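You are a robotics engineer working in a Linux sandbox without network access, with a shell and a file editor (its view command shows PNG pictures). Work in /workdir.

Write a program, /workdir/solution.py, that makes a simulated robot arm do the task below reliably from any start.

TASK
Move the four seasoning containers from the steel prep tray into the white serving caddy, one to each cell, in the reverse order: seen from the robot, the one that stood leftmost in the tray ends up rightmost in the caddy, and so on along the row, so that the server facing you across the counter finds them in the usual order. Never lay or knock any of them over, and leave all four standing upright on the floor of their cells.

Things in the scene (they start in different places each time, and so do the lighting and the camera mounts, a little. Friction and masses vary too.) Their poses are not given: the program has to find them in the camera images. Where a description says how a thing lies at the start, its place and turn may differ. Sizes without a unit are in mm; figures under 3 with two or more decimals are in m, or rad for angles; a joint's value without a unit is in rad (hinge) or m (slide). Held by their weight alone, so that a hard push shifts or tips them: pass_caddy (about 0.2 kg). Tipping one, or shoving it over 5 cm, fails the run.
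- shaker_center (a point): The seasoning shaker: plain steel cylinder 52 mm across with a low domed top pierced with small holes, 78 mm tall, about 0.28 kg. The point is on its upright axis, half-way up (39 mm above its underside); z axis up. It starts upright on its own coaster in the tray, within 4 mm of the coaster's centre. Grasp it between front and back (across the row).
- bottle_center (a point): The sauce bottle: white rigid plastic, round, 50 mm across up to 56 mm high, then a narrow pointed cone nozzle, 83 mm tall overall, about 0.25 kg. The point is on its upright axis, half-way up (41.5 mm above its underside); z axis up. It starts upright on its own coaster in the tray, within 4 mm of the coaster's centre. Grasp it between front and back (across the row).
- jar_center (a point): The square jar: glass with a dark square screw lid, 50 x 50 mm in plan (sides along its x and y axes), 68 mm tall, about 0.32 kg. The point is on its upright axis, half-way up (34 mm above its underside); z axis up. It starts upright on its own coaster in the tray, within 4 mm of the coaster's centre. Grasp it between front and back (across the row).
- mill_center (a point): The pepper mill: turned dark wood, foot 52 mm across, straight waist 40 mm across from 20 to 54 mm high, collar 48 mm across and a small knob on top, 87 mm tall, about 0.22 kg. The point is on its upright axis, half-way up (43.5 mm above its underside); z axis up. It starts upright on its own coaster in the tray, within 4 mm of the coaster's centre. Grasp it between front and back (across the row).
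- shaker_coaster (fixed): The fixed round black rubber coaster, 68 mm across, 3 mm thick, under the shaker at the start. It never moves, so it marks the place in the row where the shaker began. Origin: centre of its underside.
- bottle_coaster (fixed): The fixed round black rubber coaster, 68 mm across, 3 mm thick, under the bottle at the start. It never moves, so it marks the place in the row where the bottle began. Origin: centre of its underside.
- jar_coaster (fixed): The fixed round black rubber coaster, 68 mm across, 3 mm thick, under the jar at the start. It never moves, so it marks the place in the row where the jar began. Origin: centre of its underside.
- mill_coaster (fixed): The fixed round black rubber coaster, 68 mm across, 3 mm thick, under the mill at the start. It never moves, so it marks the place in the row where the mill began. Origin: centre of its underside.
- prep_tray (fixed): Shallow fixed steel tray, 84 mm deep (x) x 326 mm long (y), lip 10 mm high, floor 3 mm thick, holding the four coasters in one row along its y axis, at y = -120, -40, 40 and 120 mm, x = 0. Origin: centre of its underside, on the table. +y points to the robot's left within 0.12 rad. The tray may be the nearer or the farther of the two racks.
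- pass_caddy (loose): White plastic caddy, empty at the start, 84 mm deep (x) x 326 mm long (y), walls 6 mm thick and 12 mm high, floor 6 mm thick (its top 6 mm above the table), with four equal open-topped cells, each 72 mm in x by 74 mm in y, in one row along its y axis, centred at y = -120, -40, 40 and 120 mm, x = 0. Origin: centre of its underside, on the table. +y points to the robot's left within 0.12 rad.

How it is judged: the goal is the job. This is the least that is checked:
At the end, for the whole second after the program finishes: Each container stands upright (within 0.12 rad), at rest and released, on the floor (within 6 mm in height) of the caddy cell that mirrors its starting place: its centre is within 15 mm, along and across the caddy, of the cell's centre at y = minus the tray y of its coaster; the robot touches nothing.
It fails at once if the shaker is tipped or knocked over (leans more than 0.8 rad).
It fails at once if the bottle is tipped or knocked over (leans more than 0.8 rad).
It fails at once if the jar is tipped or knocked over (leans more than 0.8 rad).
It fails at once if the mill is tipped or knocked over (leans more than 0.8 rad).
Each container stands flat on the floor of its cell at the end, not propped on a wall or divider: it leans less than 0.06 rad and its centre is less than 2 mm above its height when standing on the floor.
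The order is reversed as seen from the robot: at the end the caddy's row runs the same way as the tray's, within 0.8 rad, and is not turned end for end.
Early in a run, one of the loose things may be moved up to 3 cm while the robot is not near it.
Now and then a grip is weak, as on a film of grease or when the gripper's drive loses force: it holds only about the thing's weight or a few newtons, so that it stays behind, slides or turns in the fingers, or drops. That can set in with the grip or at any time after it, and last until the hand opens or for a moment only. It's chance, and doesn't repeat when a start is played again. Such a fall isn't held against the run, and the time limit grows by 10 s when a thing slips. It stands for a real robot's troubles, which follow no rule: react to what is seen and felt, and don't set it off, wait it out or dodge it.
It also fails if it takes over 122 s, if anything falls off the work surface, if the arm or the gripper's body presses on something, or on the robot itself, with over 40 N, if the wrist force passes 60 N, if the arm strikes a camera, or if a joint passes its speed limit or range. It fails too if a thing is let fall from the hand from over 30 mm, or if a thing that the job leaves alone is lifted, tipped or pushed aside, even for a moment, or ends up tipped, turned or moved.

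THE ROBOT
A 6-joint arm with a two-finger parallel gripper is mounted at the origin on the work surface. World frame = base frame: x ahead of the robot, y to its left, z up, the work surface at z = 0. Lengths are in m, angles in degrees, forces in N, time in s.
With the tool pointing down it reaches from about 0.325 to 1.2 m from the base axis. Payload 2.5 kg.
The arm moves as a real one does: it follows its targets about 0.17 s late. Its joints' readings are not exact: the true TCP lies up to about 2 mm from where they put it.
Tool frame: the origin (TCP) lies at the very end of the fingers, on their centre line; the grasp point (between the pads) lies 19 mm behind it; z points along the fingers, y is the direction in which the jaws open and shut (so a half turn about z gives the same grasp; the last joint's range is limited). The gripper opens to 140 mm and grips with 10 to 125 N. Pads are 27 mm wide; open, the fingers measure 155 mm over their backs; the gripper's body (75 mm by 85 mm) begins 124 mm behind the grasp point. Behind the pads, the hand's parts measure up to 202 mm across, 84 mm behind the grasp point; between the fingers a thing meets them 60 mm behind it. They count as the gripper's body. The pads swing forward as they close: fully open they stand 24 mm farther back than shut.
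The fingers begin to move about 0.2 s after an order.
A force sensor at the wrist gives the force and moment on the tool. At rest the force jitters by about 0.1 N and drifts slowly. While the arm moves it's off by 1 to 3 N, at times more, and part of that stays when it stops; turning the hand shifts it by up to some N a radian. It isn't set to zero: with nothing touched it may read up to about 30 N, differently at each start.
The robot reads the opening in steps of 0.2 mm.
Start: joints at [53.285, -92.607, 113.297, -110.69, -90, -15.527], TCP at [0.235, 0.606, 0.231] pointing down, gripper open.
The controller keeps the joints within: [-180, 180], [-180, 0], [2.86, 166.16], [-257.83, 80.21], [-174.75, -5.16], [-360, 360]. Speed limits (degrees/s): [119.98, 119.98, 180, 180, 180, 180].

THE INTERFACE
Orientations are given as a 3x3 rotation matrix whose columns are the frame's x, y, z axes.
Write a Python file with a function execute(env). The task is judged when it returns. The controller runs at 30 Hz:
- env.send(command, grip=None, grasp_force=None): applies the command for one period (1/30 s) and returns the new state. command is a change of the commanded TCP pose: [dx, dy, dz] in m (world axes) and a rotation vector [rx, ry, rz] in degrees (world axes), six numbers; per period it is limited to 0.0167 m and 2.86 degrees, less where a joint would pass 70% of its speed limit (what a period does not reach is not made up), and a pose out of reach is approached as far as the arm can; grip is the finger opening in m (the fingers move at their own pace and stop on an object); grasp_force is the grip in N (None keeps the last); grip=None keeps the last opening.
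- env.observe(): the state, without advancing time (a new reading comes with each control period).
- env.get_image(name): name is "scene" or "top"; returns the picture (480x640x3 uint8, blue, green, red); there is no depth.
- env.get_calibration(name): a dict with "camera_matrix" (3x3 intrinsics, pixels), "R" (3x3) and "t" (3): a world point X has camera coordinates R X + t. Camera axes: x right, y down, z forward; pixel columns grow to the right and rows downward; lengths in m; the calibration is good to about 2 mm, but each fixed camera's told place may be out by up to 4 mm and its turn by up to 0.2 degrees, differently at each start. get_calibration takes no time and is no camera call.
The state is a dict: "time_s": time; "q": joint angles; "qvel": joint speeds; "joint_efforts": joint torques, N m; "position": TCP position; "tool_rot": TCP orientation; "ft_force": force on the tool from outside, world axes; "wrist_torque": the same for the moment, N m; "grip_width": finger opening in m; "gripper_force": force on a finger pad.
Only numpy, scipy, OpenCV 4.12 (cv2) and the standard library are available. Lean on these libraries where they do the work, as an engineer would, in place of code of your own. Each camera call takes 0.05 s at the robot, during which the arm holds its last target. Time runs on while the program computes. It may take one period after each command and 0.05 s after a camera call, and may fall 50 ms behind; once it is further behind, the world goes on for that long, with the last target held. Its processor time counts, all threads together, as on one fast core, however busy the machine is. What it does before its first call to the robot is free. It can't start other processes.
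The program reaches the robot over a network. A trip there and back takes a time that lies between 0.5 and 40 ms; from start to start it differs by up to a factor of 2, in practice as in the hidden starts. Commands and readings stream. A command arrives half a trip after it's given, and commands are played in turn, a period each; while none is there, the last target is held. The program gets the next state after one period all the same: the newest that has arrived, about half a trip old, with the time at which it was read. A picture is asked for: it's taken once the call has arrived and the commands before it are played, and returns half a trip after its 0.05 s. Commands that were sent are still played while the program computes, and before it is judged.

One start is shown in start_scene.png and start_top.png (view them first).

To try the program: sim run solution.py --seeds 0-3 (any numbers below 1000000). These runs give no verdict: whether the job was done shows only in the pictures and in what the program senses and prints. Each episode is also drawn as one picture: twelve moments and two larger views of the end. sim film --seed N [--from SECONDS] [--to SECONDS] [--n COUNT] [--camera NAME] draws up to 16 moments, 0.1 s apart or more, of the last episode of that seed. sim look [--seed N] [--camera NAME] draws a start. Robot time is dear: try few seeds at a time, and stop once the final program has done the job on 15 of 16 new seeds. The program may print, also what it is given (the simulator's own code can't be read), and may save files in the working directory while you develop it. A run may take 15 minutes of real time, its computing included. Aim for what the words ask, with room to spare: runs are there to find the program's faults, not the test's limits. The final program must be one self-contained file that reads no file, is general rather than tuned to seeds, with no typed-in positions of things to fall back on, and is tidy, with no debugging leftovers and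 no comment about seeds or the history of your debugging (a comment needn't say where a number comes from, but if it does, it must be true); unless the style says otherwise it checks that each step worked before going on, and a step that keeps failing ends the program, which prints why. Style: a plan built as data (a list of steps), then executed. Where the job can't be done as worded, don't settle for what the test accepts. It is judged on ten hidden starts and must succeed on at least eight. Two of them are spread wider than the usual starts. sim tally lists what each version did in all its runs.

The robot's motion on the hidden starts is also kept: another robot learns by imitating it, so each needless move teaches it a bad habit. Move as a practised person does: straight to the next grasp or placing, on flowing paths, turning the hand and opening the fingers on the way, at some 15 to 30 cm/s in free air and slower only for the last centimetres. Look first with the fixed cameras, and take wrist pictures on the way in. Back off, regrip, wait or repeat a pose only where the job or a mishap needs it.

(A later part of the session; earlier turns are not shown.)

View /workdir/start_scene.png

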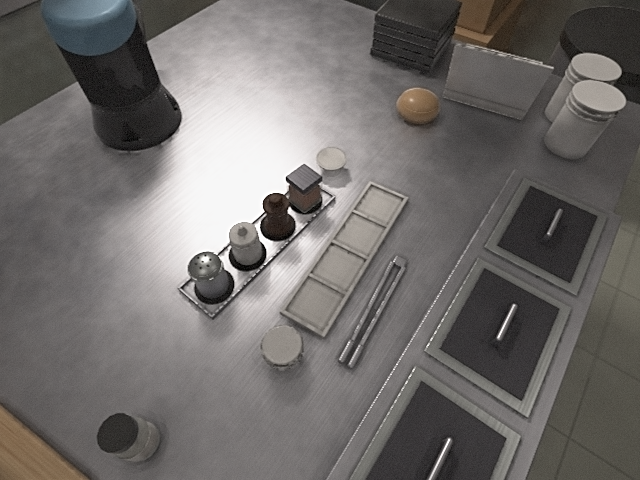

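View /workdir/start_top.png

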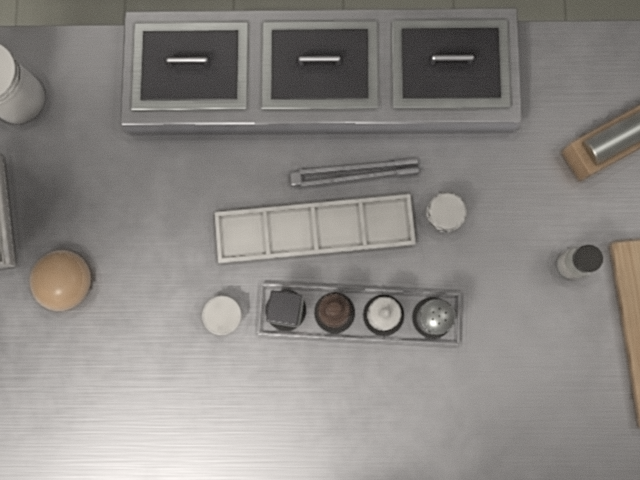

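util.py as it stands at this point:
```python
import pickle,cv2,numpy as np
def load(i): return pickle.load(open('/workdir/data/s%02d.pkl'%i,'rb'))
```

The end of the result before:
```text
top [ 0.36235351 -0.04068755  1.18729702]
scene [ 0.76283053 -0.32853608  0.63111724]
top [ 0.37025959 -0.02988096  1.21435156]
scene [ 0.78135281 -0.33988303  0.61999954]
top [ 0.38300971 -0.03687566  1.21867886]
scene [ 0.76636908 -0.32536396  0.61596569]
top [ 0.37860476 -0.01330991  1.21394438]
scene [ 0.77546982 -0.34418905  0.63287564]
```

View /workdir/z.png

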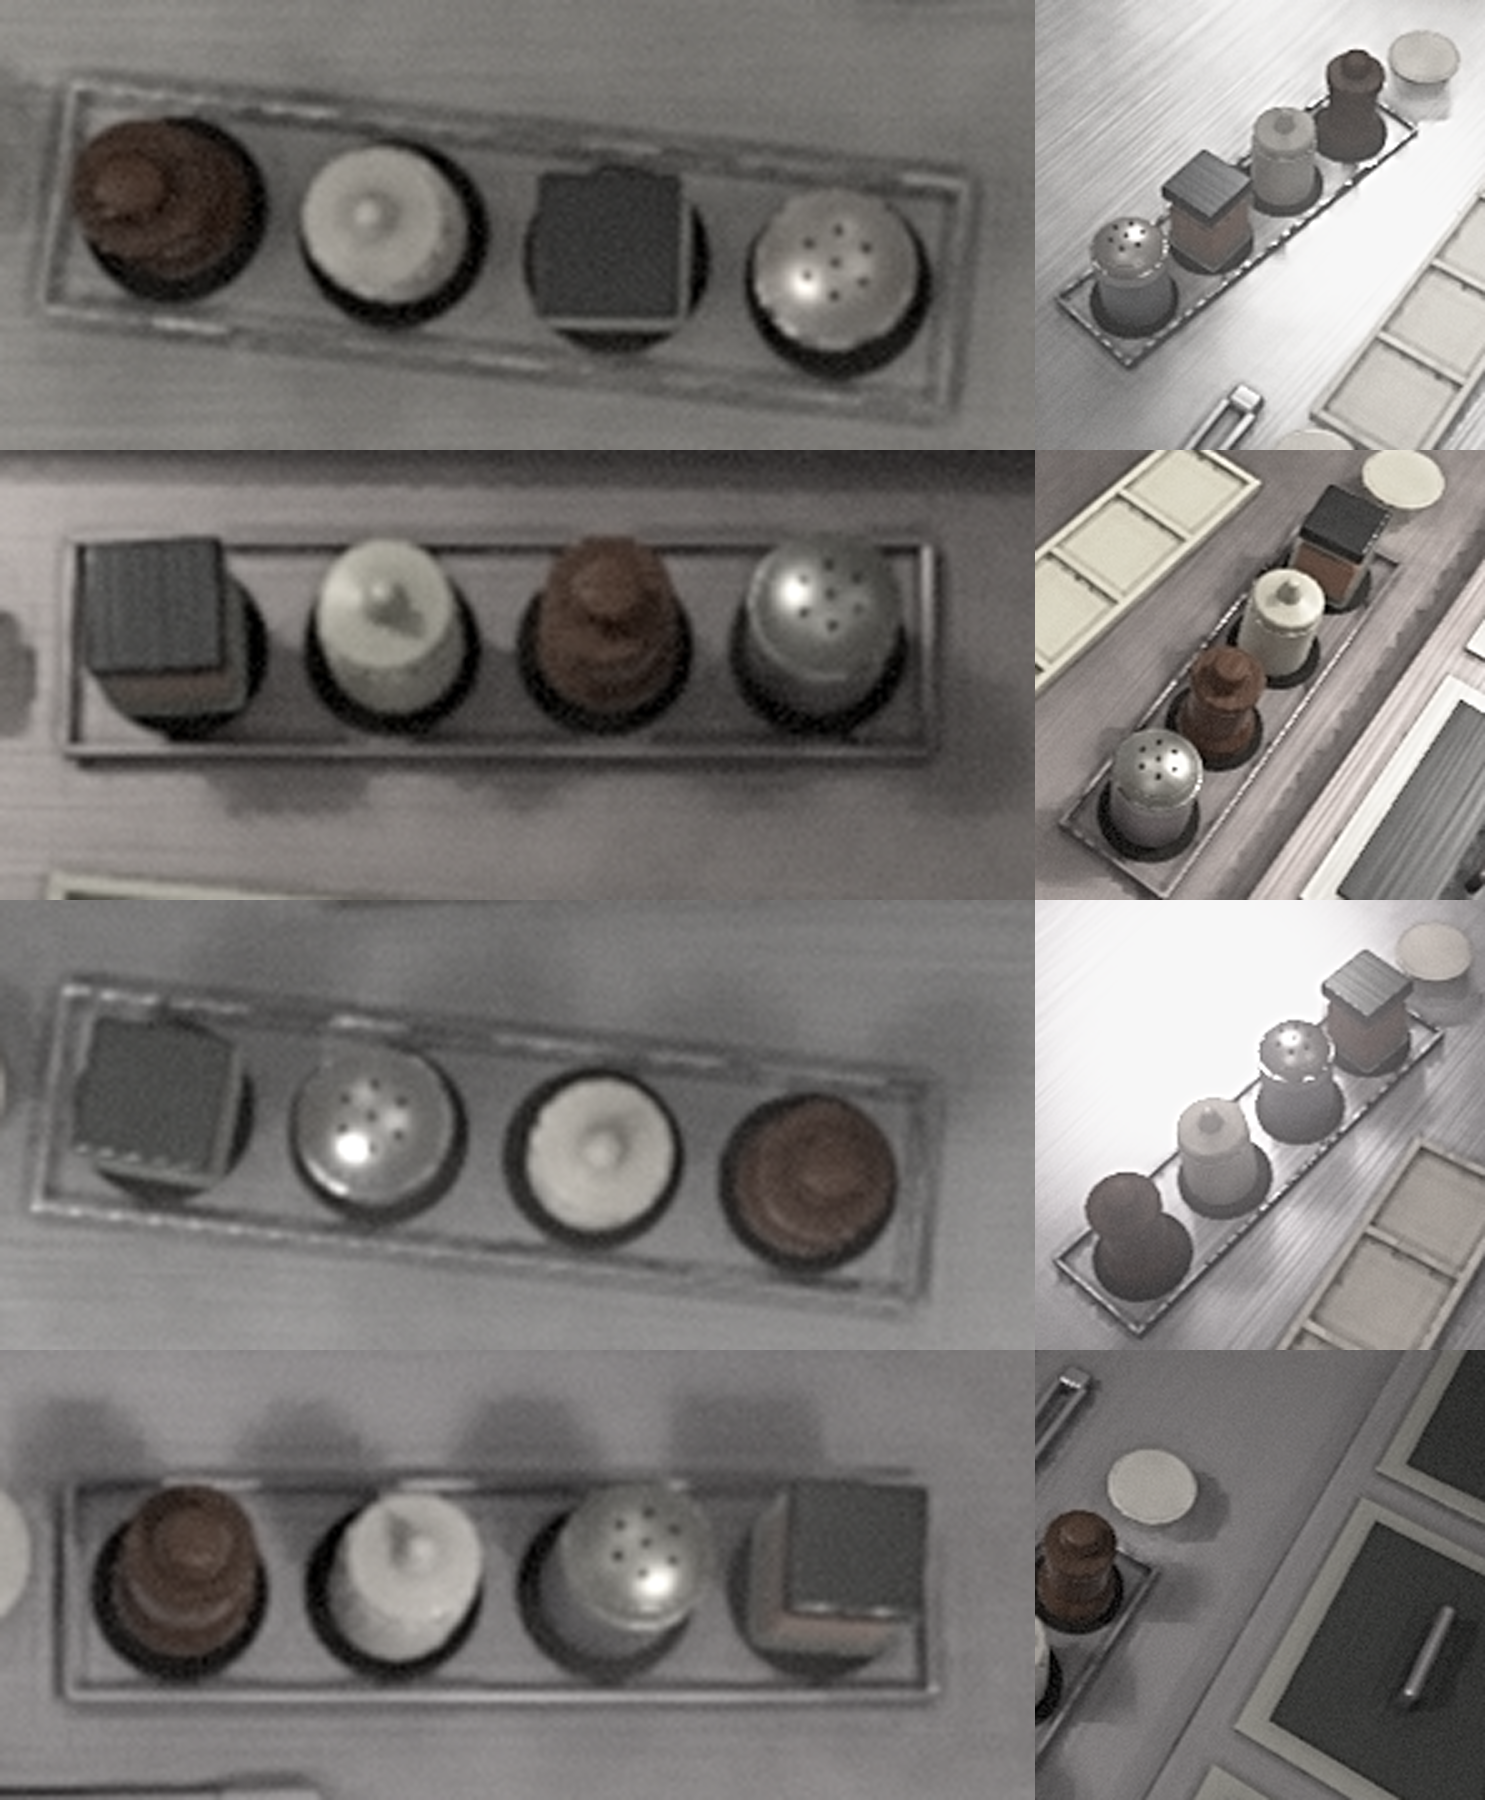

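```bash
cd /workdir; python3 - <<'E'
from util import *
def crop(i,c,x,y,w,h,f): return cv2.resize(load(i)[c][y:y+h,x:x+w],None,fx=f,fy=f,interpolation=cv2.INTER_CUBIC)
a=np.vstack([crop(0,'top',115,155,220,80,4),crop(9,'top',270,285,220,80,4),crop(10,'top',270,145,220,80,4),crop(20,'top',200,245,220,80,4)])
b=crop(5,'scene',190,205,170,213,6)
b=cv2.convertScaleAbs(b,alpha=1.5)
cv2.imwrite('z.png',np.hstack([a[:1278],b]))
E
```

View /workdir/z.png

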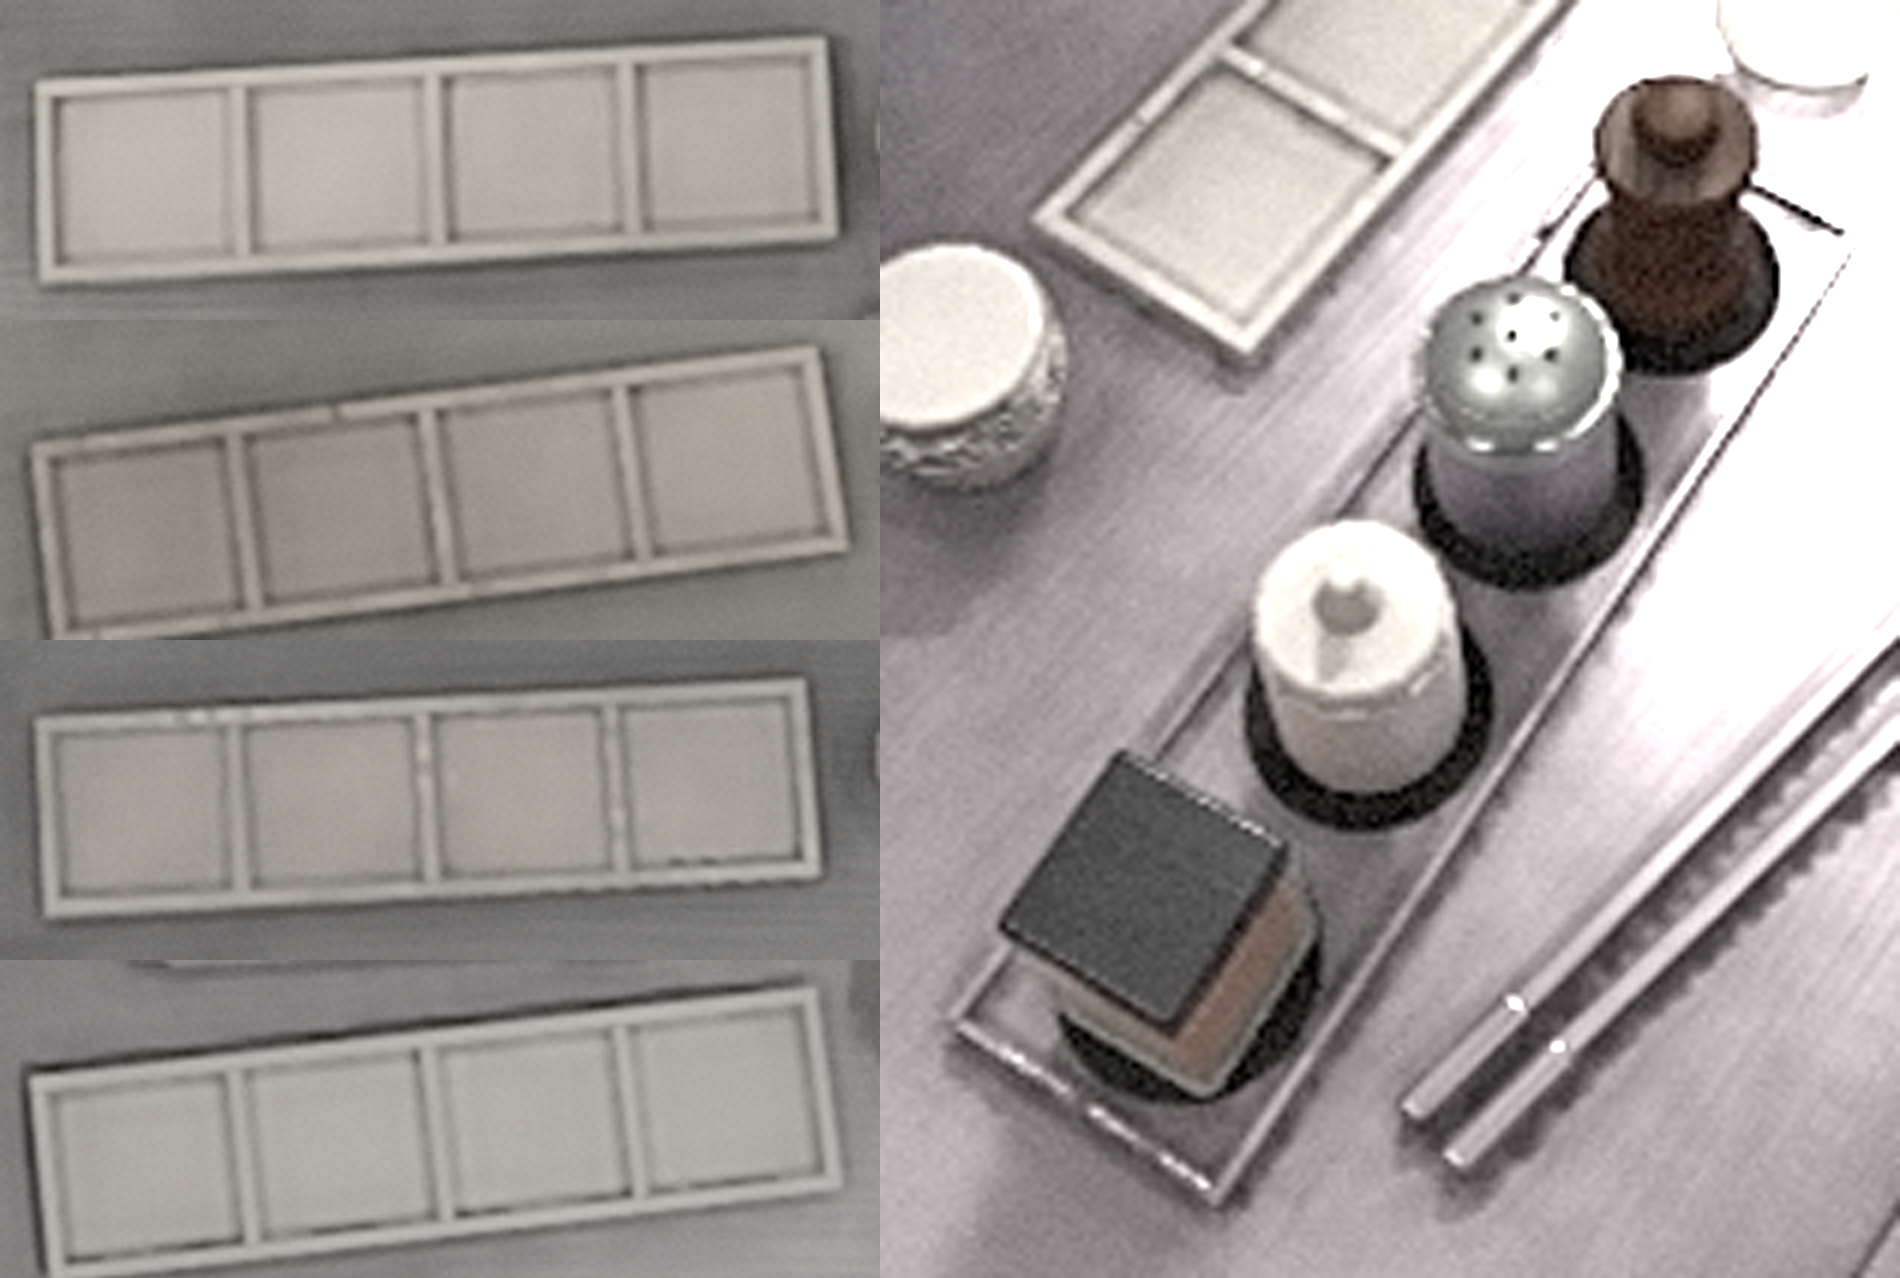

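```bash
cd /workdir; cat > vision.py <<'E'
import itertools
from dataclasses import dataclass, field

import cv2
import numpy as np
from scipy.interpolate import CubicSpline
from scipy.spatial.transform import Rotation

cv2.setNumThreads(1)

# ---------------------------------------------------------------- the things

ROW = np.array([-0.12, -0.04, 0.04, 0.12])   # coaster and cell centres along a rack
RACK_HALF = np.array([0.042, 0.163])
CELL_HALF = np.array([0.036, 0.037])
WALL_TOP = 0.012
STAND_Z = 0.006                              # top of a coaster, and the floor of a cell
COASTER_RADIUS = 0.034


@dataclass(frozen=True)
class Kind:
    name: str
    height: float
    width: float      # between the pads
    mass: float
    drums: tuple      # stacked parts: (bottom, top, radius or half side)
    face_z: float     # height of the broad face that is seen from above
    square: bool = False


SHAKER = Kind("shaker", 0.078, 0.052, 0.28, ((0.0, 0.068, 0.026),), 0.072)
BOTTLE = Kind("bottle", 0.083, 0.050, 0.25, ((0.0, 0.056, 0.025), (0.056, 0.062, 0.0225)), 0.062)
JAR = Kind("jar", 0.068, 0.050, 0.32, ((0.0, 0.056, 0.025), (0.056, 0.068, 0.0235)), 0.068, True)
MILL = Kind("mill", 0.087, 0.048, 0.22,
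            ((0.0, 0.016, 0.026), (0.016, 0.056, 0.020), (0.056, 0.070, 0.024)), 0.070)
KINDS = (SHAKER, BOTTLE, JAR, MILL)


def turn(yaw):
    c, s = np.cos(yaw), np.sin(yaw)
    return np.array([[c, -s, 0.0], [s, c, 0.0], [0.0, 0.0, 1.0]])


def row_place(rack, index):
    """World x, y of a coaster or cell of the rack at pose (x, y, yaw)."""
    return rack[:2] + turn(rack[2])[:2, 1] * ROW[index]


# -------------------------------------------------------------------- vision

class Camera:
    def __init__(self, env, name):
        calibration = env.get_calibration(name)
        self.name = name
        self.K, self.R, self.t = (np.array(calibration[k], float) for k in ("camera_matrix", "R", "t"))

    @property
    def eye(self):
        return -self.R.T @ self.t

    def project(self, points):
        p = (points @ self.R.T + self.t) @ self.K.T
        return p[..., :2] / p[..., 2:]

    def on_plane(self, pixels, z):
        rays = np.c_[pixels, np.ones(len(pixels))] @ np.linalg.inv(self.K).T @ self.R
        return self.eye + rays * (z - self.eye[2]) / rays[:, 2:]

    def correct(self, seen, true):
        """Move the camera so that the rack it saw at pose `seen` appears at pose `true`."""
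        spin = turn(seen[2] - true[2])
        self.t = self.t + self.R @ (np.r_[seen[:2], 0.0] - spin @ np.r_[true[:2], 0.0])
        self.R = self.R @ spin


class View:
    """One picture, with its log-brightness gradient."""

    def __init__(self, camera, image):
        self.camera, self.image = camera, image
        grey = cv2.cvtColor(image, cv2.COLOR_BGR2GRAY).astype(np.float32)
        self.level = cv2.log(cv2.GaussianBlur(grey, (0, 0), 0.7) + 25.0)
        self.gradient = cv2.merge([cv2.Sobel(self.level, cv2.CV_32F, *d, scale=0.125)
                                   for d in ((1, 0), (0, 1))])

    def colours(self, points):
        pixels = self.camera.project(points).astype(np.float32)
        return cv2.remap(self.image, pixels[None], None, cv2.INTER_LINEAR)[0].astype(float)

    def edge_scores(self, edges, pose, shifts):
        """Mean support (0 to 1) for the edges at `pose` moved by each of the x, y shifts."""
        spin = turn(pose[2])
        points = edges.points @ spin.T + np.r_[pose[:2], 0.0]
        project = self.camera.project
        pixels = project(points)
        along = project(points + 1e-3 * edges.tangents @ spin.T) - pixels
        normal = np.c_[-along[:, 1], along[:, 0]] / np.linalg.norm(along, axis=1)[:, None]
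        normal = normal.astype(np.float32)
        slope = np.stack([(project(points + d) - project(points - d)).ravel() / 0.02
                          for d in 0.01 * np.eye(3)[:2]])
        moved = shifts.astype(np.float32) @ slope.astype(np.float32) + pixels.astype(np.float32).ravel()
        g = cv2.remap(self.gradient, moved.reshape(len(shifts), -1, 2), None, cv2.INTER_LINEAR)
        across = g[..., 0] * normal[:, 0] + g[..., 1] * normal[:, 1]
        askew = np.abs(g[..., 1] * normal[:, 0] - g[..., 0] * normal[:, 1])
        strength = np.abs(across)
        support = ((across if edges.signed else strength) / (strength + 2 * askew + EDGE_SOFTNESS))
        return support.mean(axis=1)


EDGE_SOFTNESS = 0.05


@dataclass
class Edges:
    """Points on a thing's edges. If signed, it is brighter to the right of the tangent."""
    points: np.ndarray
    tangents: np.ndarray
    signed: bool

    def select(self, keep):
        return Edges(self.points[keep], self.tangents[keep], self.signed)


def join(parts, signed):
    return Edges(np.vstack([p for p, _ in parts]), np.vstack([t for _, t in parts]), signed)


def circle(centre, radius, count):
    a = np.linspace(0, 2 * np.pi, count, endpoint=False)
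    return (centre + radius * np.c_[np.cos(a), np.sin(a), 0 * a], np.c_[-np.sin(a), np.cos(a), 0 * a])


def segment(a, b, spacing):
    length = np.linalg.norm(b - a)
    count = max(int(length / spacing), 1)
    return a + np.outer((np.arange(count) + 0.5) / count, b - a), np.tile((b - a) / length, (count, 1))


def corners(centre, half):
    return centre + np.array([[1, 1, 0], [-1, 1, 0], [-1, -1, 0], [1, -1, 0]]) * np.r_[half, 0.0]


def polygon(vertices, spacing):
    return [segment(a, b, spacing) for a, b in zip(vertices, np.roll(vertices, -1, axis=0))]


def caddy_edges():
    parts = polygon(corners([0, 0, WALL_TOP], RACK_HALF)[::-1], 0.02)
    for y in ROW:
        parts += polygon(corners([0, y, WALL_TOP], CELL_HALF), 0.012)
    return join(parts, True)


CADDY_EDGES = caddy_edges()
COASTER_EDGES = join([circle([0, y, STAND_Z - 0.001], COASTER_RADIUS, 40) for y in ROW], True)


def hidden(points, eye, drums, square=False):
    """Which points the drums, stacked at the origin, hide from the eye."""
    result = np.zeros(len(points), bool)
    rays = (eye - points) / (eye[2] - points[:, 2:])
    for bottom, top, radius in drums:
        for z in np.linspace(bottom, top, 2 + int((top - bottom) / 0.008)):
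            crossing = (points + rays * (z - points[:, 2:]))[:, :2]
            reach = np.linalg.norm(crossing, np.inf if square else 2, axis=1)
            result |= (z > points[:, 2] + 1e-4) & (reach < radius - 0.0003)
    return result


def container_edges(kind, camera, pose, z):
    """The rims and flanks that the camera sees of a container standing at height z."""
    eye = turn(pose[2]).T @ (camera.eye - np.r_[pose[:2], z])
    parts = []
    for bottom, top, radius in kind.drums:
        if kind.square:
            sides = corners(np.zeros(3), (radius, radius))
            parts += [p for h in (bottom, top) for p in polygon(sides + [0, 0, h], 0.005)]
        else:
            side = np.array([-eye[1], eye[0], 0.0]) * radius / np.linalg.norm(eye[:2])
            sides = (side, -side)
            parts += [circle([0, 0, h], radius, 36) for h in (bottom, top)]
        slant = np.linalg.norm(eye[:2]) / np.linalg.norm(eye)
        if slant * (top - bottom) > 0.005:
            parts += [segment(s + [0, 0, bottom], s + [0, 0, top], 0.005 / slant) for s in sides]
    edges = join(parts, False)
    edges = edges.select(~hidden(edges.points, eye, kind.drums, kind.square))
    edges.points[:, 2] += z
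    return edges


def fit(pairs, pose, reach, step, yaw_reach=0.0, yaw_step=1.0):
    """Best (pose, score) on a grid around `pose` for the (view, edges) pairs together."""
    axis = np.arange(-round(reach / step), round(reach / step) + 1) * step
    shifts = np.array(np.meshgrid(axis, axis)).reshape(2, -1).T
    count = round(yaw_reach / yaw_step)
    best = (None, -np.inf)
    for yaw in pose[2] + np.arange(-count, count + 1) * yaw_step:
        scores = np.mean([view.edge_scores(edges, np.r_[pose[:2], yaw], shifts)
                          for view, edges in pairs], axis=0)
        i = scores.argmax()
        if scores[i] > best[1]:
            best = (np.r_[pose[:2] + shifts[i], yaw], float(scores[i]))
    return best


def fit_rack(pairs, pose, reach):
    pose, _ = fit(pairs, pose, reach, 0.002, 0.03, 0.015)
    return fit(pairs, pose, 0.0015, 0.0005, 0.008, 0.004)


def search_rack(view, edges):
    """Rough pose of a rack anywhere in the overhead view, by matching on a map of the table."""
    cell, z = 0.003, edges.points[0, 2]
    rows, columns = view.level.shape
    outline = view.camera.on_plane([[0, 0], [columns, 0], [0, rows], [columns, rows]], z)[:, :2]
    low, high = outline.min(axis=0), outline.max(axis=0)
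    x, y = np.meshgrid(*(np.arange(a, b, cell) for a, b in zip(low, high)), indexing="ij")
    pixels = view.camera.project(np.dstack([x, y, np.full_like(x, z)])).astype(np.float32)
    table = cv2.remap(view.level, pixels, None, cv2.INTER_LINEAR, borderMode=cv2.BORDER_REPLICATE)
    relief = np.tanh((table - cv2.GaussianBlur(table, (0, 0), 1.5)) / 0.06)
    half = np.array([30, 62])
    bright = np.cross(edges.tangents, [0, 0, 1])
    best = (None, -np.inf)
    for yaw in np.arange(-0.3, 0.31, 0.03):
        template = np.zeros(2 * half + 1, np.float32)
        for sign in (1, -1):
            spots = ((edges.points + sign * 0.0025 * bright) @ turn(yaw).T)[:, :2]
            np.add.at(template, tuple((np.round(spots / cell).astype(int) + half).T), sign)
        _, score, _, (j, i) = cv2.minMaxLoc(cv2.matchTemplate(relief, template, cv2.TM_CCORR))
        if score > best[1]:
            best = (np.r_[low + (half + (i, j)) * cell, yaw], score)
    return best[0]


def visible_coasters(camera, tray):
    eye = turn(tray[2]).T @ (camera.eye - np.r_[tray[:2], 0.0])
    covered = np.zeros(len(COASTER_EDGES.points), bool)
    for y in ROW:
        base = np.array([0.0, y, STAND_Z])
        covered |= hidden(COASTER_EDGES.points - base, eye - base, ((0.0, 0.07, 0.028),))
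    return COASTER_EDGES.select(~covered)


def face_colour(view, kind, pose, z=STAND_Z):
    spots = np.vstack([circle(np.r_[pose[:2], z + kind.face_z], r, 16)[0] for r in (0.008, 0.012, 0.016)])
    return np.median(view.colours(spots), axis=0)
E
cat > t1.py <<'E'
from util import *; from vision import *; import time
np.set_printoptions(precision=3,suppress=True,linewidth=200)
class Env:
    def __init__(s,d): s.d=d
    def get_calibration(s,n): return s.d[n+'_cal']
def views(i):
    d=load(i); e=Env(d); return [View(Camera(e,n),d[n]) for n in('top','scene')]
if __name__=='__main__':
  for i in range(24):
    t0=time.time(); T,S=views(i)
    c=search_rack(T,CADDY_EDGES); t=search_rack(T,COASTER_EDGES); t1=time.time()
    c,cs=fit_rack([(T,CADDY_EDGES)],c,.004); t,ts=fit_rack([(T,visible_coasters(T.camera,t))],t,.004)
    c2,cs2=fit_rack([(S,CADDY_EDGES)],c,.014); t2,ts2=fit_rack([(S,visible_coasters(S.camera,t))],t,.014)
    print(i,c,t,np.array([cs,cs2,ts,ts2]),((c2-c)*1e3).round(1),((t2-t)*1e3).round(1),'%.2f %.2f'%(t1-t0,time.time()-t1))
    print('      ',[face_colour(T,JAR,row_place(t,k)).astype(int).tolist() for k in range(4)])
E
OMP_NUM_THREADS=1 python3 t1.py
```

```text
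0 [0.633 0.113 0.053] [ 0.453  0.065 -0.116] [0.573 0.416 0.668 0.68 ] [-6.5 -0.5  4. ] [-9.  -0.5  4. ] 0.06 0.01
       [[118, 124, 129], [52, 53, 53], [132, 140, 143], [36, 43, 57]]
1 [ 0.428  0.123 -0.023] [0.61  0.017 0.109] [0.576 0.508 0.531 0.454] [ 5.  -8.5  4. ] [ 4.  -8.5 -7. ] 0.06 0.01
       [[135, 140, 141], [149, 163, 164], [130, 138, 138], [58, 67, 83]]
2 [0.587 0.122 0.026] [ 0.456  0.082 -0.004] [0.566 0.579 0.705 0.621] [-6.  2.  4.] [-4.5  0.  11. ] 0.05 0.01
       [[66, 65, 66], [155, 161, 165], [65, 75, 95], [186, 195, 202]]
3 [ 0.522  0.015 -0.079] [0.667 0.01  0.026] [0.614 0.644 0.687 0.709] [-0.5  2.  -4. ] [-1.5  2.5  0. ] 0.05 0.01
       [[107, 112, 114], [45, 52, 66], [139, 150, 152], [72, 73, 73]]
4 [ 0.63   0.058 -0.079] [ 0.476 -0.096 -0.105] [0.566 0.624 0.663 0.685] [-3.  -1.5  0. ] [-4. -3. -4.] 0.05 0.01
       [[76, 86, 108], [92, 97, 96], [191, 201, 207], [162, 167, 175]]
5 [0.42  0.035 0.041] [ 0.562 -0.147  0.09 ] [0.577 0.524 0.653 0.707] [ 0. -2.  8.] [ 1. -2. 11.] 0.05 0.01
       [[52, 52, 53], [169, 175, 180], [134, 139, 140], [48, 57, 73]]
6 [ 0.661  0.133 -0.041] [ 0.541  0.055 -0.026] [0.559 0.598 0.658 0.636] [2.5 2.  4. ] [2.5 0.5 0. ] 0.05 0.01
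       [[123, 128, 131], [147, 155, 161], [62, 70, 84], [63, 63, 66]]
7 [0.434 0.057 0.079] [ 0.572  0.115 -0.06 ] [0.599 0.559 0.7   0.595] [-2.5  4.  -4. ] [ -1.5   3.  -23. ] 0.05 0.01
       [[176, 183, 187], [60, 70, 88], [155, 159, 159], [85, 84, 84]]
8 [ 0.673 -0.079 -0.03 ] [0.551 0.119 0.071] [0.577 0.636 0.698 0.635] [3.5 1.5 0. ] [ 4.  -0.5 -4. ] 0.05 0.01
       [[140, 146, 146], [156, 168, 173], [57, 58, 58], [50, 59, 79]]
9 [ 0.414 -0.132  0.097] [ 0.545 -0.005  0.064] [0.599 0.586 0.706 0.744] [-7.5  0.   4. ] [-8.5  0.   7. ] 0.05 0.01
       [[137, 145, 151], [60, 60, 62], [49, 58, 78], [164, 175, 182]]
10 [ 0.631 -0.139  0.079] [ 0.486 -0.045 -0.082] [0.579 0.593 0.653 0.695] [2. 2. 0.] [1. 2. 0.] 0.05 0.01
       [[52, 57, 70], [150, 157, 160], [128, 131, 133], [74, 76, 76]]
11 [ 0.643  0.124 -0.086] [ 0.503 -0.002 -0.109] [0.581 0.623 0.7   0.664] [ 2.  -2.5  0. ] [ 2.5 -2.  -4. ] 0.05 0.01
       [[63, 74, 92], [138, 146, 148], [74, 74, 76], [167, 181, 184]]
12 [ 0.43  -0.182  0.09 ] [0.552 0.179 0.064] [0.552 0.594 0.717 0.624] [ 3.  -4.5  4. ] [ 4.5 -6.  -8. ] 0.05 0.01
       [[151, 158, 161], [125, 131, 132], [56, 56, 56], [44, 51, 63]]
13 [ 0.651  0.005 -0.049] [ 0.461  0.072 -0.037] [0.561 0.443 0.696 0.716] [-8.5 -4.   0. ] [-8.  -4.5 -4. ] 0.05 0.01
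       [[120, 124, 125], [53, 60, 73], [138, 144, 148], [96, 96, 98]]
14 [ 0.428 -0.076  0.056] [ 0.559 -0.094  0.082] [0.606 0.498 0.705 0.592] [ 1.5 -1.  -4. ] [ 1. -2.  4.] 0.05 0.01
       [[118, 121, 123], [83, 85, 86], [161, 169, 174], [49, 57, 71]]
15 [ 0.667 -0.074 -0.071] [ 0.547  0.04  -0.022] [0.499 0.543 0.695 0.713] [ 1.  -4.5 -4. ] [ 1.5 -4.5  0. ] 0.05 0.01
       [[109, 113, 117], [68, 70, 70], [129, 135, 140], [48, 54, 64]]
16 [ 0.417 -0.11   0.082] [ 0.554 -0.114 -0.041] [0.582 0.582 0.718 0.713] [8.  3.5 4. ] [6.  4.5 4. ] 0.05 0.01
       [[58, 57, 59], [41, 50, 67], [139, 145, 148], [109, 112, 114]]
17 [0.663 0.076 0.026] [ 0.531 -0.069 -0.03 ] [0.594 0.493 0.666 0.773] [ 6. -5.  4.] [ 6. -5.  0.] 0.05 0.01
       [[135, 138, 138], [145, 155, 158], [62, 63, 63], [61, 69, 84]]
18 [0.419 0.161 0.019] [ 0.59   0.056 -0.094] [0.609 0.542 0.674 0.59 ] [ 2.5 -2.   0. ] [  4.   -2.5 -15. ] 0.05 0.01
       [[167, 177, 181], [124, 128, 130], [44, 52, 67], [64, 64, 65]]
19 [0.399 0.175 0.011] [ 0.574  0.019 -0.101] [0.595 0.525 0.678 0.729] [-8.5 -0.5  0. ] [-8.  -1.5 -4. ] 0.05 0.01
       [[47, 54, 68], [142, 147, 151], [124, 126, 128], [62, 64, 64]]
20 [ 0.463 -0.037  0.116] [ 0.641 -0.193 -0.004] [0.57  0.623 0.662 0.72 ] [1.5 0.  0. ] [0.5 1.  7. ] 0.05 0.01
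       [[68, 69, 70], [125, 130, 132], [157, 162, 166], [48, 55, 68]]
21 [0.469 0.02  0.094] [ 0.645 -0.045 -0.079] [0.56  0.572 0.707 0.644] [-5.5 -3.   0. ] [-5.  -3.5  4. ] 0.05 0.01
       [[55, 63, 79], [92, 93, 95], [124, 130, 135], [153, 161, 164]]
22 [ 0.512 -0.152  0.079] [0.631 0.016 0.038] [0.616 0.606 0.743 0.597] [-1.   3.5  0. ] [-2.5  3.  -7. ] 0.05 0.01
       [[39, 45, 58], [132, 137, 142], [111, 113, 112], [82, 81, 81]]
23 [ 0.651 -0.042 -0.075] [ 0.533 -0.017 -0.094] [0.497 0.519 0.73  0.668] [-1.5  2.5  7. ] [-2.  2.  0.] 0.05 0.01
       [[45, 52, 67], [74, 73, 76], [125, 128, 133], [134, 144, 150]]
```

```bash
cd /workdir; cat >> vision.py <<'E'


def fit_container(views, kind, pose, reach, z=STAND_Z, yaw_reach=0.3):
    for step, yaw_step in ((0.002, 0.1), (0.0005, 0.025)):
        pairs = [(view, container_edges(kind, view.camera, pose, z)) for view in views]
        pose, score = fit(pairs, pose, reach, step, yaw_reach if kind.square else 0.0, yaw_step)
        reach, yaw_reach = 0.0015, 0.075
    return pose, score
E
cat > t2.py <<'E'
from t1 import *
import dataclasses
def reg(i):
    T,S=views(i)
    c=search_rack(T,CADDY_EDGES); t=search_rack(T,COASTER_EDGES)
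    c,cs=fit_rack([(T,CADDY_EDGES)],c,.004); t,ts=fit_rack([(T,visible_coasters(T.camera,t))],t,.004)
    c2,cs2=fit_rack([(S,CADDY_EDGES)],c,.014); t2,ts2=fit_rack([(S,visible_coasters(S.camera,t))],t,.014)
    d=np.r_[((c2-c)+(t2-t))[:2]/4,0]
    T.camera.correct(t,t+d);S.camera.correct(t+2*d,t+d)
    t,_=fit_rack([(v,visible_coasters(v.camera,t)) for v in (T,S)],t+d,.002)
    col=np.array([face_colour(T,JAR,row_place(t,k)) for k in range(4)])
    m=np.argmax(col[:,2]/col[:,0]); r=[k for k in np.argsort(col.sum(1)) if k!=m]
    return (T,S),t,[r[1],r[2],r[0],m]
if __name__=='__main__':
  R=[reg(i) for i in range(24)]
  tiles=[]
  for i,(V,t,o) in enumerate(R):
    M=np.array([[fit_container(V,k,np.r_[row_place(t,j),t[2]],.004)[1] for j in o] for k in KINDS])
    P=[fit_container(V,k,np.r_[row_place(t,j),t[2]],.006)[0] for k,j in zip(KINDS,o)]
    print(i,M.round(2).tolist(),[((p[:2]-row_place(t,j))*1e3).round().tolist() for p,j in zip(P,o)],round(P[2][2]-t[2],2))
    if i in (3,4,7,16):
      row=[]
      for v in V:
        for k,p in zip(KINDS,P):
          c=v.camera.project(np.r_[p[:2],.045]).astype(int)-32
          im=cv2.resize(v.image[c[1]:c[1]+64,c[0]:c[0]+64],None,fx=7,fy=7,interpolation=cv2.INTER_CUBIC)
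          im=cv2.convertScaleAbs(im,alpha=1.4)
          e=container_edges(k,v.camera,p,STAND_Z)
          for q in v.camera.project(e.points@turn(p[2]).T+np.r_[p[:2],0]): cv2.circle(im,tuple(((q-c+.5)*7).astype(int)),2,(0,255,0),-1)
          row.append(im)
      tiles+= [np.hstack(row[:4]),np.hstack(row[4:])]
  cv2.imwrite('z.png',np.vstack([tiles[k] for k in (0,1,3,7)]))
E
OMP_NUM_THREADS=1 python3 t2.py
```

View /workdir/z.png

```text
0 [[0.53, 0.49, 0.38, 0.43], [0.41, 0.51, 0.33, 0.38], [0.34, 0.34, 0.52, 0.31], [0.41, 0.47, 0.34, 0.39]] [[0.0, 2.0], [0.0, 1.0], [-1.0, -1.0], [1.0, -2.0]] 0.1
1 [[0.13, 0.53, 0.48, 0.38], [0.11, 0.54, 0.38, 0.41], [0.13, 0.37, 0.34, 0.32], [0.11, 0.48, 0.4, 0.39]] [[-6.0, 8.0], [0.0, -1.0], [-1.0, -3.0], [-2.0, -2.0]] 0.05
2 [[0.48, 0.54, 0.4, 0.45], [0.41, 0.57, 0.35, 0.43], [0.34, 0.36, 0.51, 0.34], [0.39, 0.49, 0.36, 0.47]] [[-2.0, 1.0], [-2.0, 0.0], [-2.0, 1.0], [1.0, -3.0]] 0.12
3 [[0.48, 0.52, 0.41, 0.38], [0.38, 0.57, 0.35, 0.35], [0.35, 0.4, 0.51, 0.33], [0.42, 0.5, 0.38, 0.4]] [[0.0, 3.0], [0.0, 1.0], [0.0, 1.0], [0.0, -1.0]] 0.08
4 [[0.42, 0.6, 0.37, 0.39], [0.39, 0.58, 0.32, 0.42], [0.32, 0.38, 0.47, 0.31], [0.41, 0.56, 0.34, 0.42]] [[0.0, 2.0], [-3.0, 2.0], [-3.0, 4.0], [-1.0, -1.0]] 0.02
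5 [[0.5, 0.59, 0.38, 0.48], [0.45, 0.61, 0.32, 0.47], [0.36, 0.37, 0.57, 0.35], [0.43, 0.54, 0.35, 0.48]] [[-2.0, 0.0], [-0.0, 2.0], [-1.0, -1.0], [-2.0, 2.0]] 0.02
6 [[0.44, 0.52, 0.38, 0.43], [0.34, 0.54, 0.31, 0.37], [0.3, 0.36, 0.5, 0.29], [0.38, 0.5, 0.34, 0.41]] [[-3.0, 2.0], [-2.0, 1.0], [1.0, 1.0], [1.0, -1.0]] -0.05
7 [[0.43, 0.54, 0.39, 0.36], [0.35, 0.57, 0.34, 0.38], [0.34, 0.38, 0.53, 0.29], [0.39, 0.51, 0.34, 0.38]] [[0.0, 1.0], [0.0, 0.0], [-1.0, 0.0], [2.0, 0.0]] -0.12
8 [[0.47, 0.5, 0.38, 0.42], [0.4, 0.55, 0.34, 0.38], [0.33, 0.4, 0.54, 0.33], [0.43, 0.47, 0.36, 0.4]] [[-3.0, -0.0], [-1.0, -1.0], [-2.0, 0.0], [0.0, -2.0]] 0.05
9 [[0.51, 0.48, 0.41, 0.42], [0.45, 0.52, 0.37, 0.43], [0.35, 0.38, 0.57, 0.34], [0.46, 0.47, 0.36, 0.44]] [[-1.0, 1.0], [-1.0, 2.0], [-2.0, -1.0], [-2.0, -1.0]] 0.1
10 [[0.43, 0.54, 0.36, 0.39], [0.35, 0.53, 0.29, 0.37], [0.3, 0.33, 0.4, 0.3], [0.36, 0.5, 0.31, 0.39]] [[-3.0, 0.0], [-4.0, 1.0], [-1.0, -1.0], [-2.0, 2.0]] -0.08
11 [[0.5, 0.52, 0.39, 0.46], [0.4, 0.56, 0.33, 0.45], [0.34, 0.33, 0.5, 0.36], [0.42, 0.49, 0.34, 0.48]] [[-3.0, 2.0], [-2.0, -1.0], [-2.0, -2.0], [1.0, -1.0]] -0.05
12 [[0.44, 0.52, 0.39, 0.45], [0.36, 0.53, 0.34, 0.39], [0.37, 0.41, 0.52, 0.35], [0.39, 0.5, 0.35, 0.41]] [[-2.0, -3.0], [-2.0, 1.0], [0.0, -1.0], [-4.0, -6.0]] -0.08
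13 [[0.52, 0.54, 0.4, 0.46], [0.42, 0.58, 0.34, 0.44], [0.35, 0.37, 0.48, 0.34], [0.41, 0.51, 0.34, 0.44]] [[-2.0, 2.0], [-1.0, 2.0], [2.0, 1.0], [-2.0, 1.0]] 0.05
14 [[0.43, 0.55, 0.37, 0.43], [0.36, 0.58, 0.32, 0.38], [0.33, 0.36, 0.51, 0.33], [0.43, 0.53, 0.34, 0.44]] [[0.0, 1.0], [0.0, 3.0], [-1.0, 1.0], [0.0, -2.0]] 0.08
15 [[0.49, 0.52, 0.38, 0.38], [0.37, 0.54, 0.33, 0.33], [0.31, 0.41, 0.51, 0.3], [0.42, 0.48, 0.34, 0.35]] [[0.0, 1.0], [0.0, -1.0], [0.0, -2.0], [1.0, 0.0]] 0.0
16 [[0.53, 0.55, 0.39, 0.42], [0.42, 0.58, 0.35, 0.45], [0.35, 0.36, 0.53, 0.34], [0.42, 0.53, 0.37, 0.47]] [[0.0, -1.0], [-2.0, 1.0], [-2.0, 3.0], [2.0, 0.0]] 0.08
17 [[0.5, 0.58, 0.39, 0.43], [0.42, 0.56, 0.35, 0.45], [0.34, 0.35, 0.55, 0.34], [0.44, 0.54, 0.37, 0.46]] [[-2.0, 0.0], [-2.0, 4.0], [0.0, 1.0], [-0.0, 0.0]] -0.08
18 [[0.45, 0.52, 0.39, 0.42], [0.36, 0.55, 0.33, 0.37], [0.33, 0.35, 0.53, 0.3], [0.4, 0.5, 0.34, 0.41]] [[-2.0, 1.0], [-3.0, 3.0], [-1.0, 1.0], [-2.0, 1.0]] -0.1
19 [[0.46, 0.56, 0.4, 0.42], [0.41, 0.58, 0.34, 0.39], [0.35, 0.37, 0.51, 0.3], [0.41, 0.52, 0.36, 0.41]] [[-1.0, 2.0], [-1.0, -1.0], [0.0, 2.0], [0.0, 0.0]] 0.1
20 [[0.46, 0.56, 0.38, 0.47], [0.38, 0.58, 0.29, 0.46], [0.33, 0.37, 0.53, 0.37], [0.4, 0.52, 0.34, 0.49]] [[0.0, 1.0], [-2.0, 1.0], [1.0, 1.0], [-0.0, -1.0]] -0.08
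21 [[0.45, 0.5, 0.39, 0.41], [0.39, 0.49, 0.33, 0.38], [0.36, 0.38, 0.54, 0.31], [0.41, 0.45, 0.34, 0.42]] [[2.0, 1.0], [0.0, 3.0], [1.0, -1.0], [-2.0, -1.0]] -0.03
22 [[0.46, 0.49, 0.37, 0.4], [0.4, 0.57, 0.31, 0.38], [0.33, 0.35, 0.48, 0.31], [0.4, 0.48, 0.34, 0.39]] [[2.0, 0.0], [0.0, 1.0], [0.0, 1.0], [-2.0, 1.0]] -0.1
23 [[0.46, 0.51, 0.39, 0.45], [0.42, 0.55, 0.35, 0.44], [0.33, 0.37, 0.54, 0.34], [0.41, 0.48, 0.37, 0.48]] [[0.0, -2.0], [2.0, 1.0], [-0.0, -1.0], [0.0, -1.0]] -0.02
```

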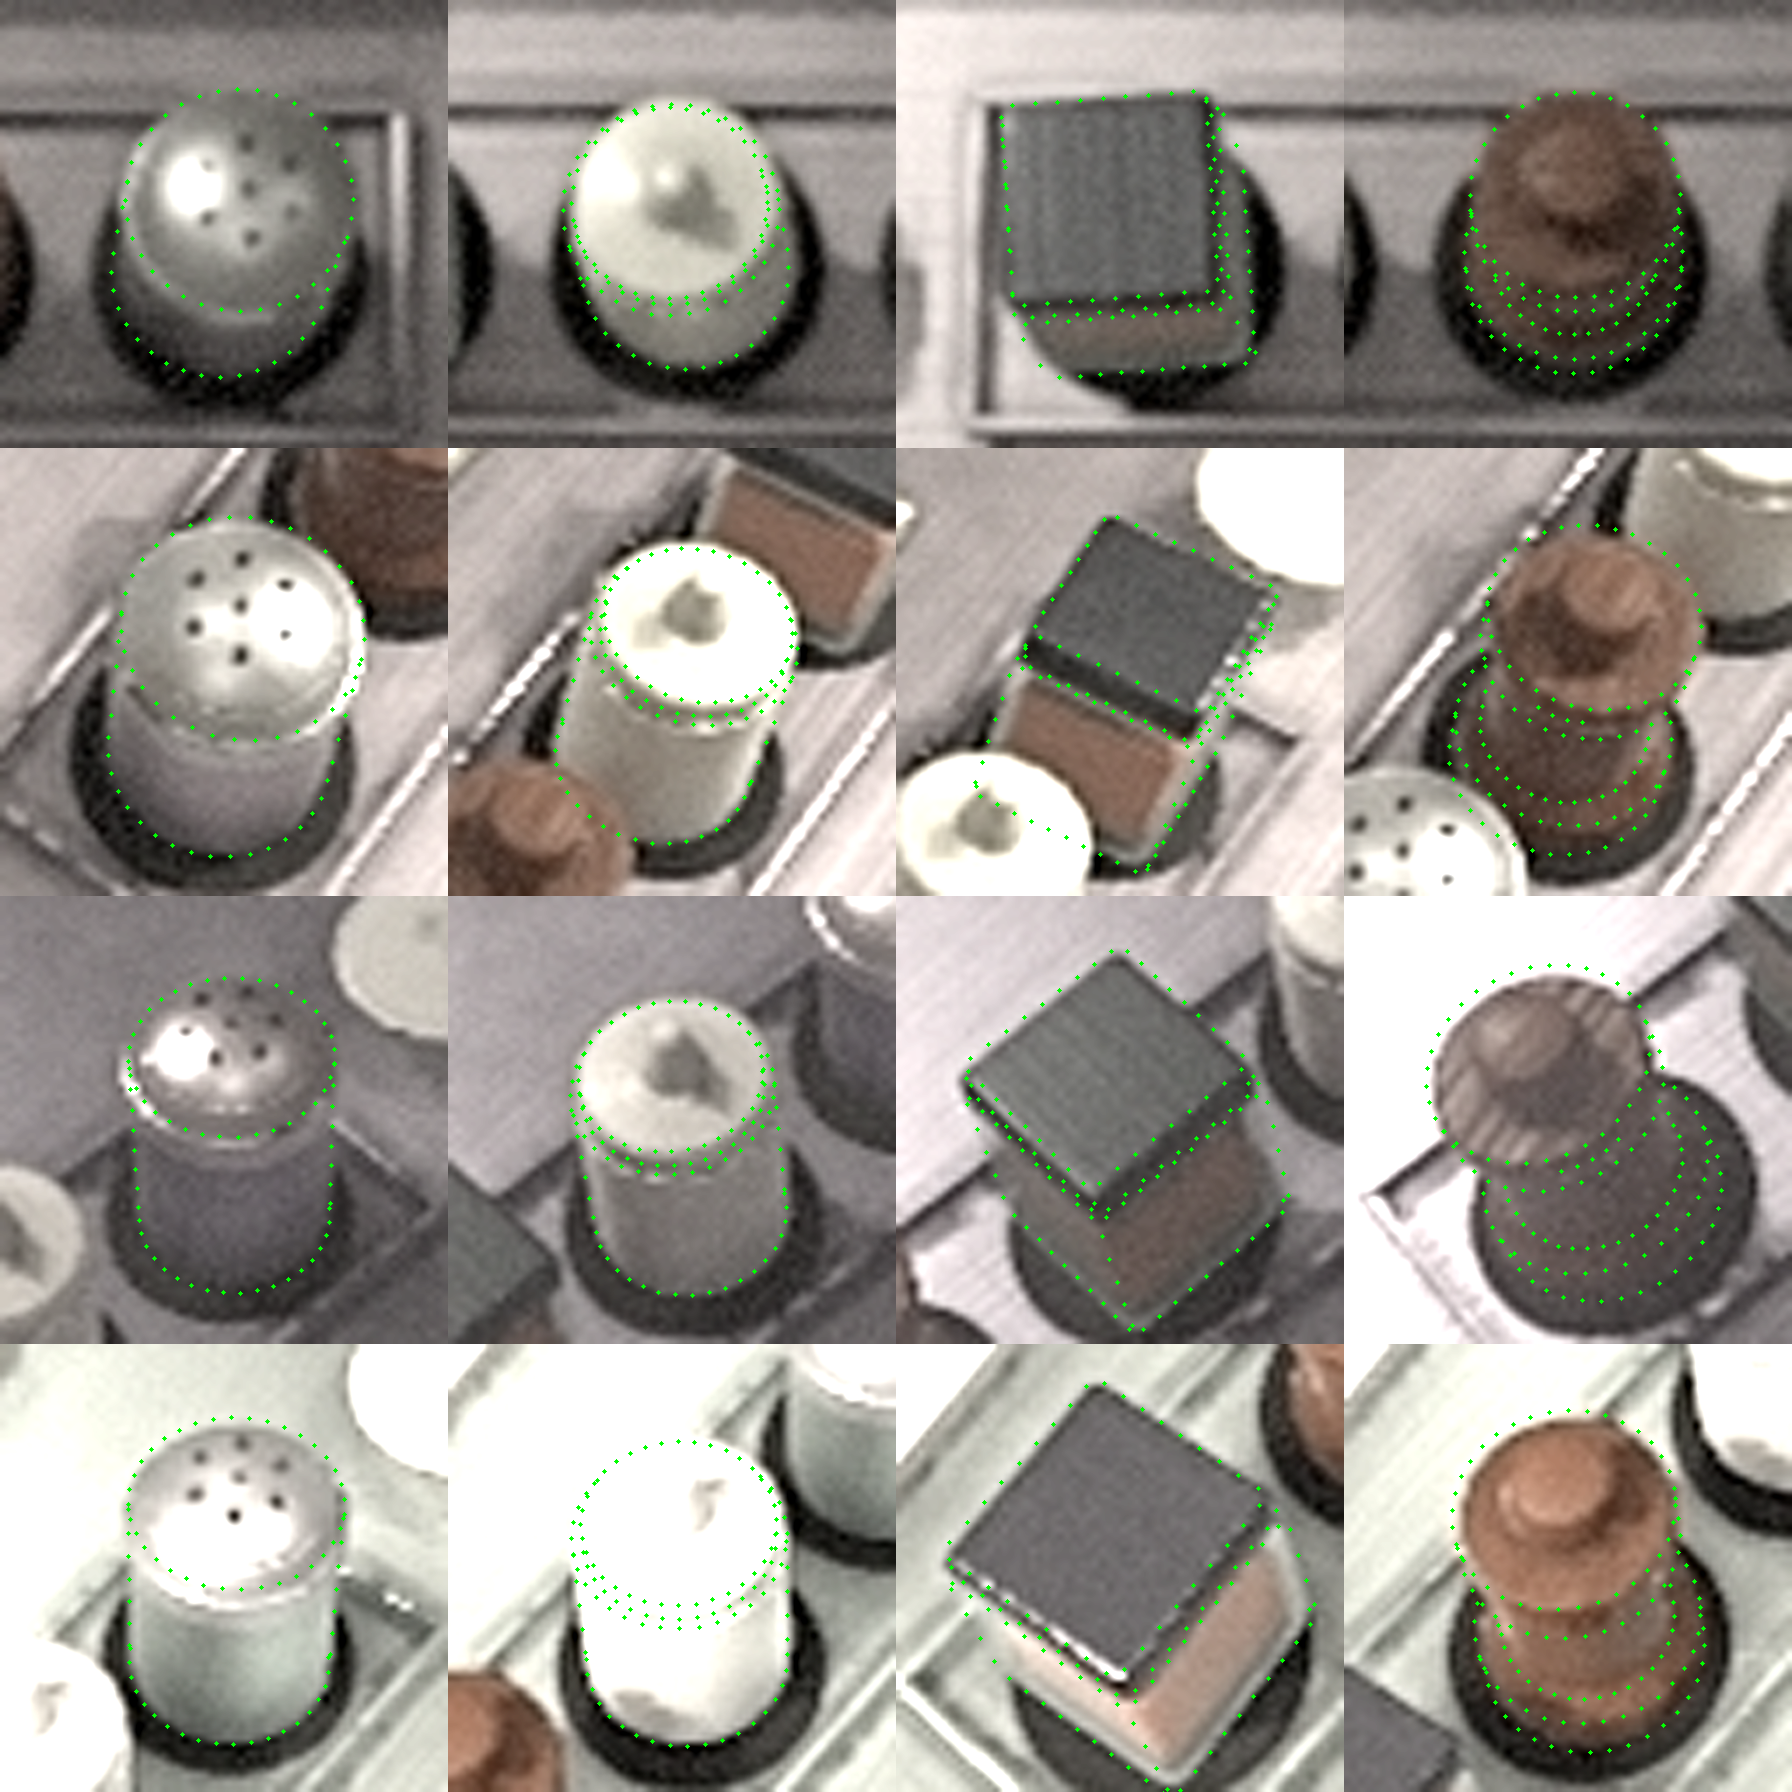

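```bash
cd /workdir; cat > t3.py <<'E'
from t2 import *
R=[reg(i) for i in range(2,18)]
def ev(k,idx): return np.mean([fit_container(V,k,np.r_[row_place(t,o[idx]),t[2]],.004,yaw_reach=.1)[1] for V,t,o in R])
rp=dataclasses.replace
print('shaker',[(h,r,round(ev(rp(SHAKER,drums=((0,h,r),)),0),3)) for h in(.060,.062,.064,.066,.068) for r in(.025,.026)])
print('bottle',[(h,r,round(ev(rp(BOTTLE,drums=((0,.056,.025),(.056,h,r))),1),3)) for h in(.060,.062,.064,.066) for r in(.0215,.0225,.0235)])
print('jar',[(h,r,round(ev(rp(JAR,drums=((0,h,.025),(h,.068,r))),2),3)) for h in(.054,.056,.058,.06) for r in(.023,.024,.025)])
print('mill',[(a,h,r,round(ev(rp(MILL,drums=((0,a,.026),(a,.056,.02),(.056,h,r))),3),3)) for a in (.012,.016,.02) for h in(.064,.066,.068,.070) for r in(.022,.024)])
E
OMP_NUM_THREADS=1 python3 t3.py | sed 's/np.float64//g'
```

```text
shaker [(0.06, 0.025, (0.441)), (0.06, 0.026, (0.483)), (0.062, 0.025, (0.445)), (0.062, 0.026, (0.483)), (0.064, 0.025, (0.448)), (0.064, 0.026, (0.484)), (0.066, 0.025, (0.45)), (0.066, 0.026, (0.481)), (0.068, 0.025, (0.449)), (0.068, 0.026, (0.473))]
bottle [(0.06, 0.0215, (0.511)), (0.06, 0.0225, (0.546)), (0.06, 0.0235, (0.56)), (0.062, 0.0215, (0.528)), (0.062, 0.0225, (0.56)), (0.062, 0.0235, (0.572)), (0.064, 0.0215, (0.533)), (0.064, 0.0225, (0.564)), (0.064, 0.0235, (0.574)), (0.066, 0.0215, (0.529)), (0.066, 0.0225, (0.559)), (0.066, 0.0235, (0.568))]
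jar [(0.054, 0.023, (0.496)), (0.054, 0.024, (0.508)), (0.054, 0.025, (0.505)), (0.056, 0.023, (0.505)), (0.056, 0.024, (0.519)), (0.056, 0.025, (0.52)), (0.058, 0.023, (0.502)), (0.058, 0.024, (0.522)), (0.058, 0.025, (0.527)), (0.06, 0.023, (0.498)), (0.06, 0.024, (0.517)), (0.06, 0.025, (0.528))]
mill [(0.012, 0.064, 0.022, (0.399)), (0.012, 0.064, 0.024, (0.428)), (0.012, 0.066, 0.022, (0.406)), (0.012, 0.066, 0.024, (0.432)), (0.012, 0.068, 0.022, (0.41)), (0.012, 0.068, 0.024, (0.433)), (0.012, 0.07, 0.022, (0.41)), (0.012, 0.07, 0.024, (0.426)), (0.016, 0.064, 0.022, (0.397)), (0.016, 0.064, 0.024, (0.428)), (0.016, 0.066, 0.022, (0.405)), (0.016, 0.066, 0.024, (0.433)), (0.016, 0.068, 0.022, (0.409)), (0.016, 0.068, 0.024, (0.433)), (0.016, 0.07, 0.022, (0.409)), (0.016, 0.07, 0.024, (0.427)), (0.02, 0.064, 0.022, (0.393)), (0.02, 0.064, 0.024, (0.422)), (0.02, 0.066, 0.022, (0.4)), (0.02, 0.066, 0.024, (0.426)), (0.02, 0.068, 0.022, (0.404)), (0.02, 0.068, 0.024, (0.427)), (0.02, 0.07, 0.022, (0.404)), (0.02, 0.07, 0.024, (0.419))]
```

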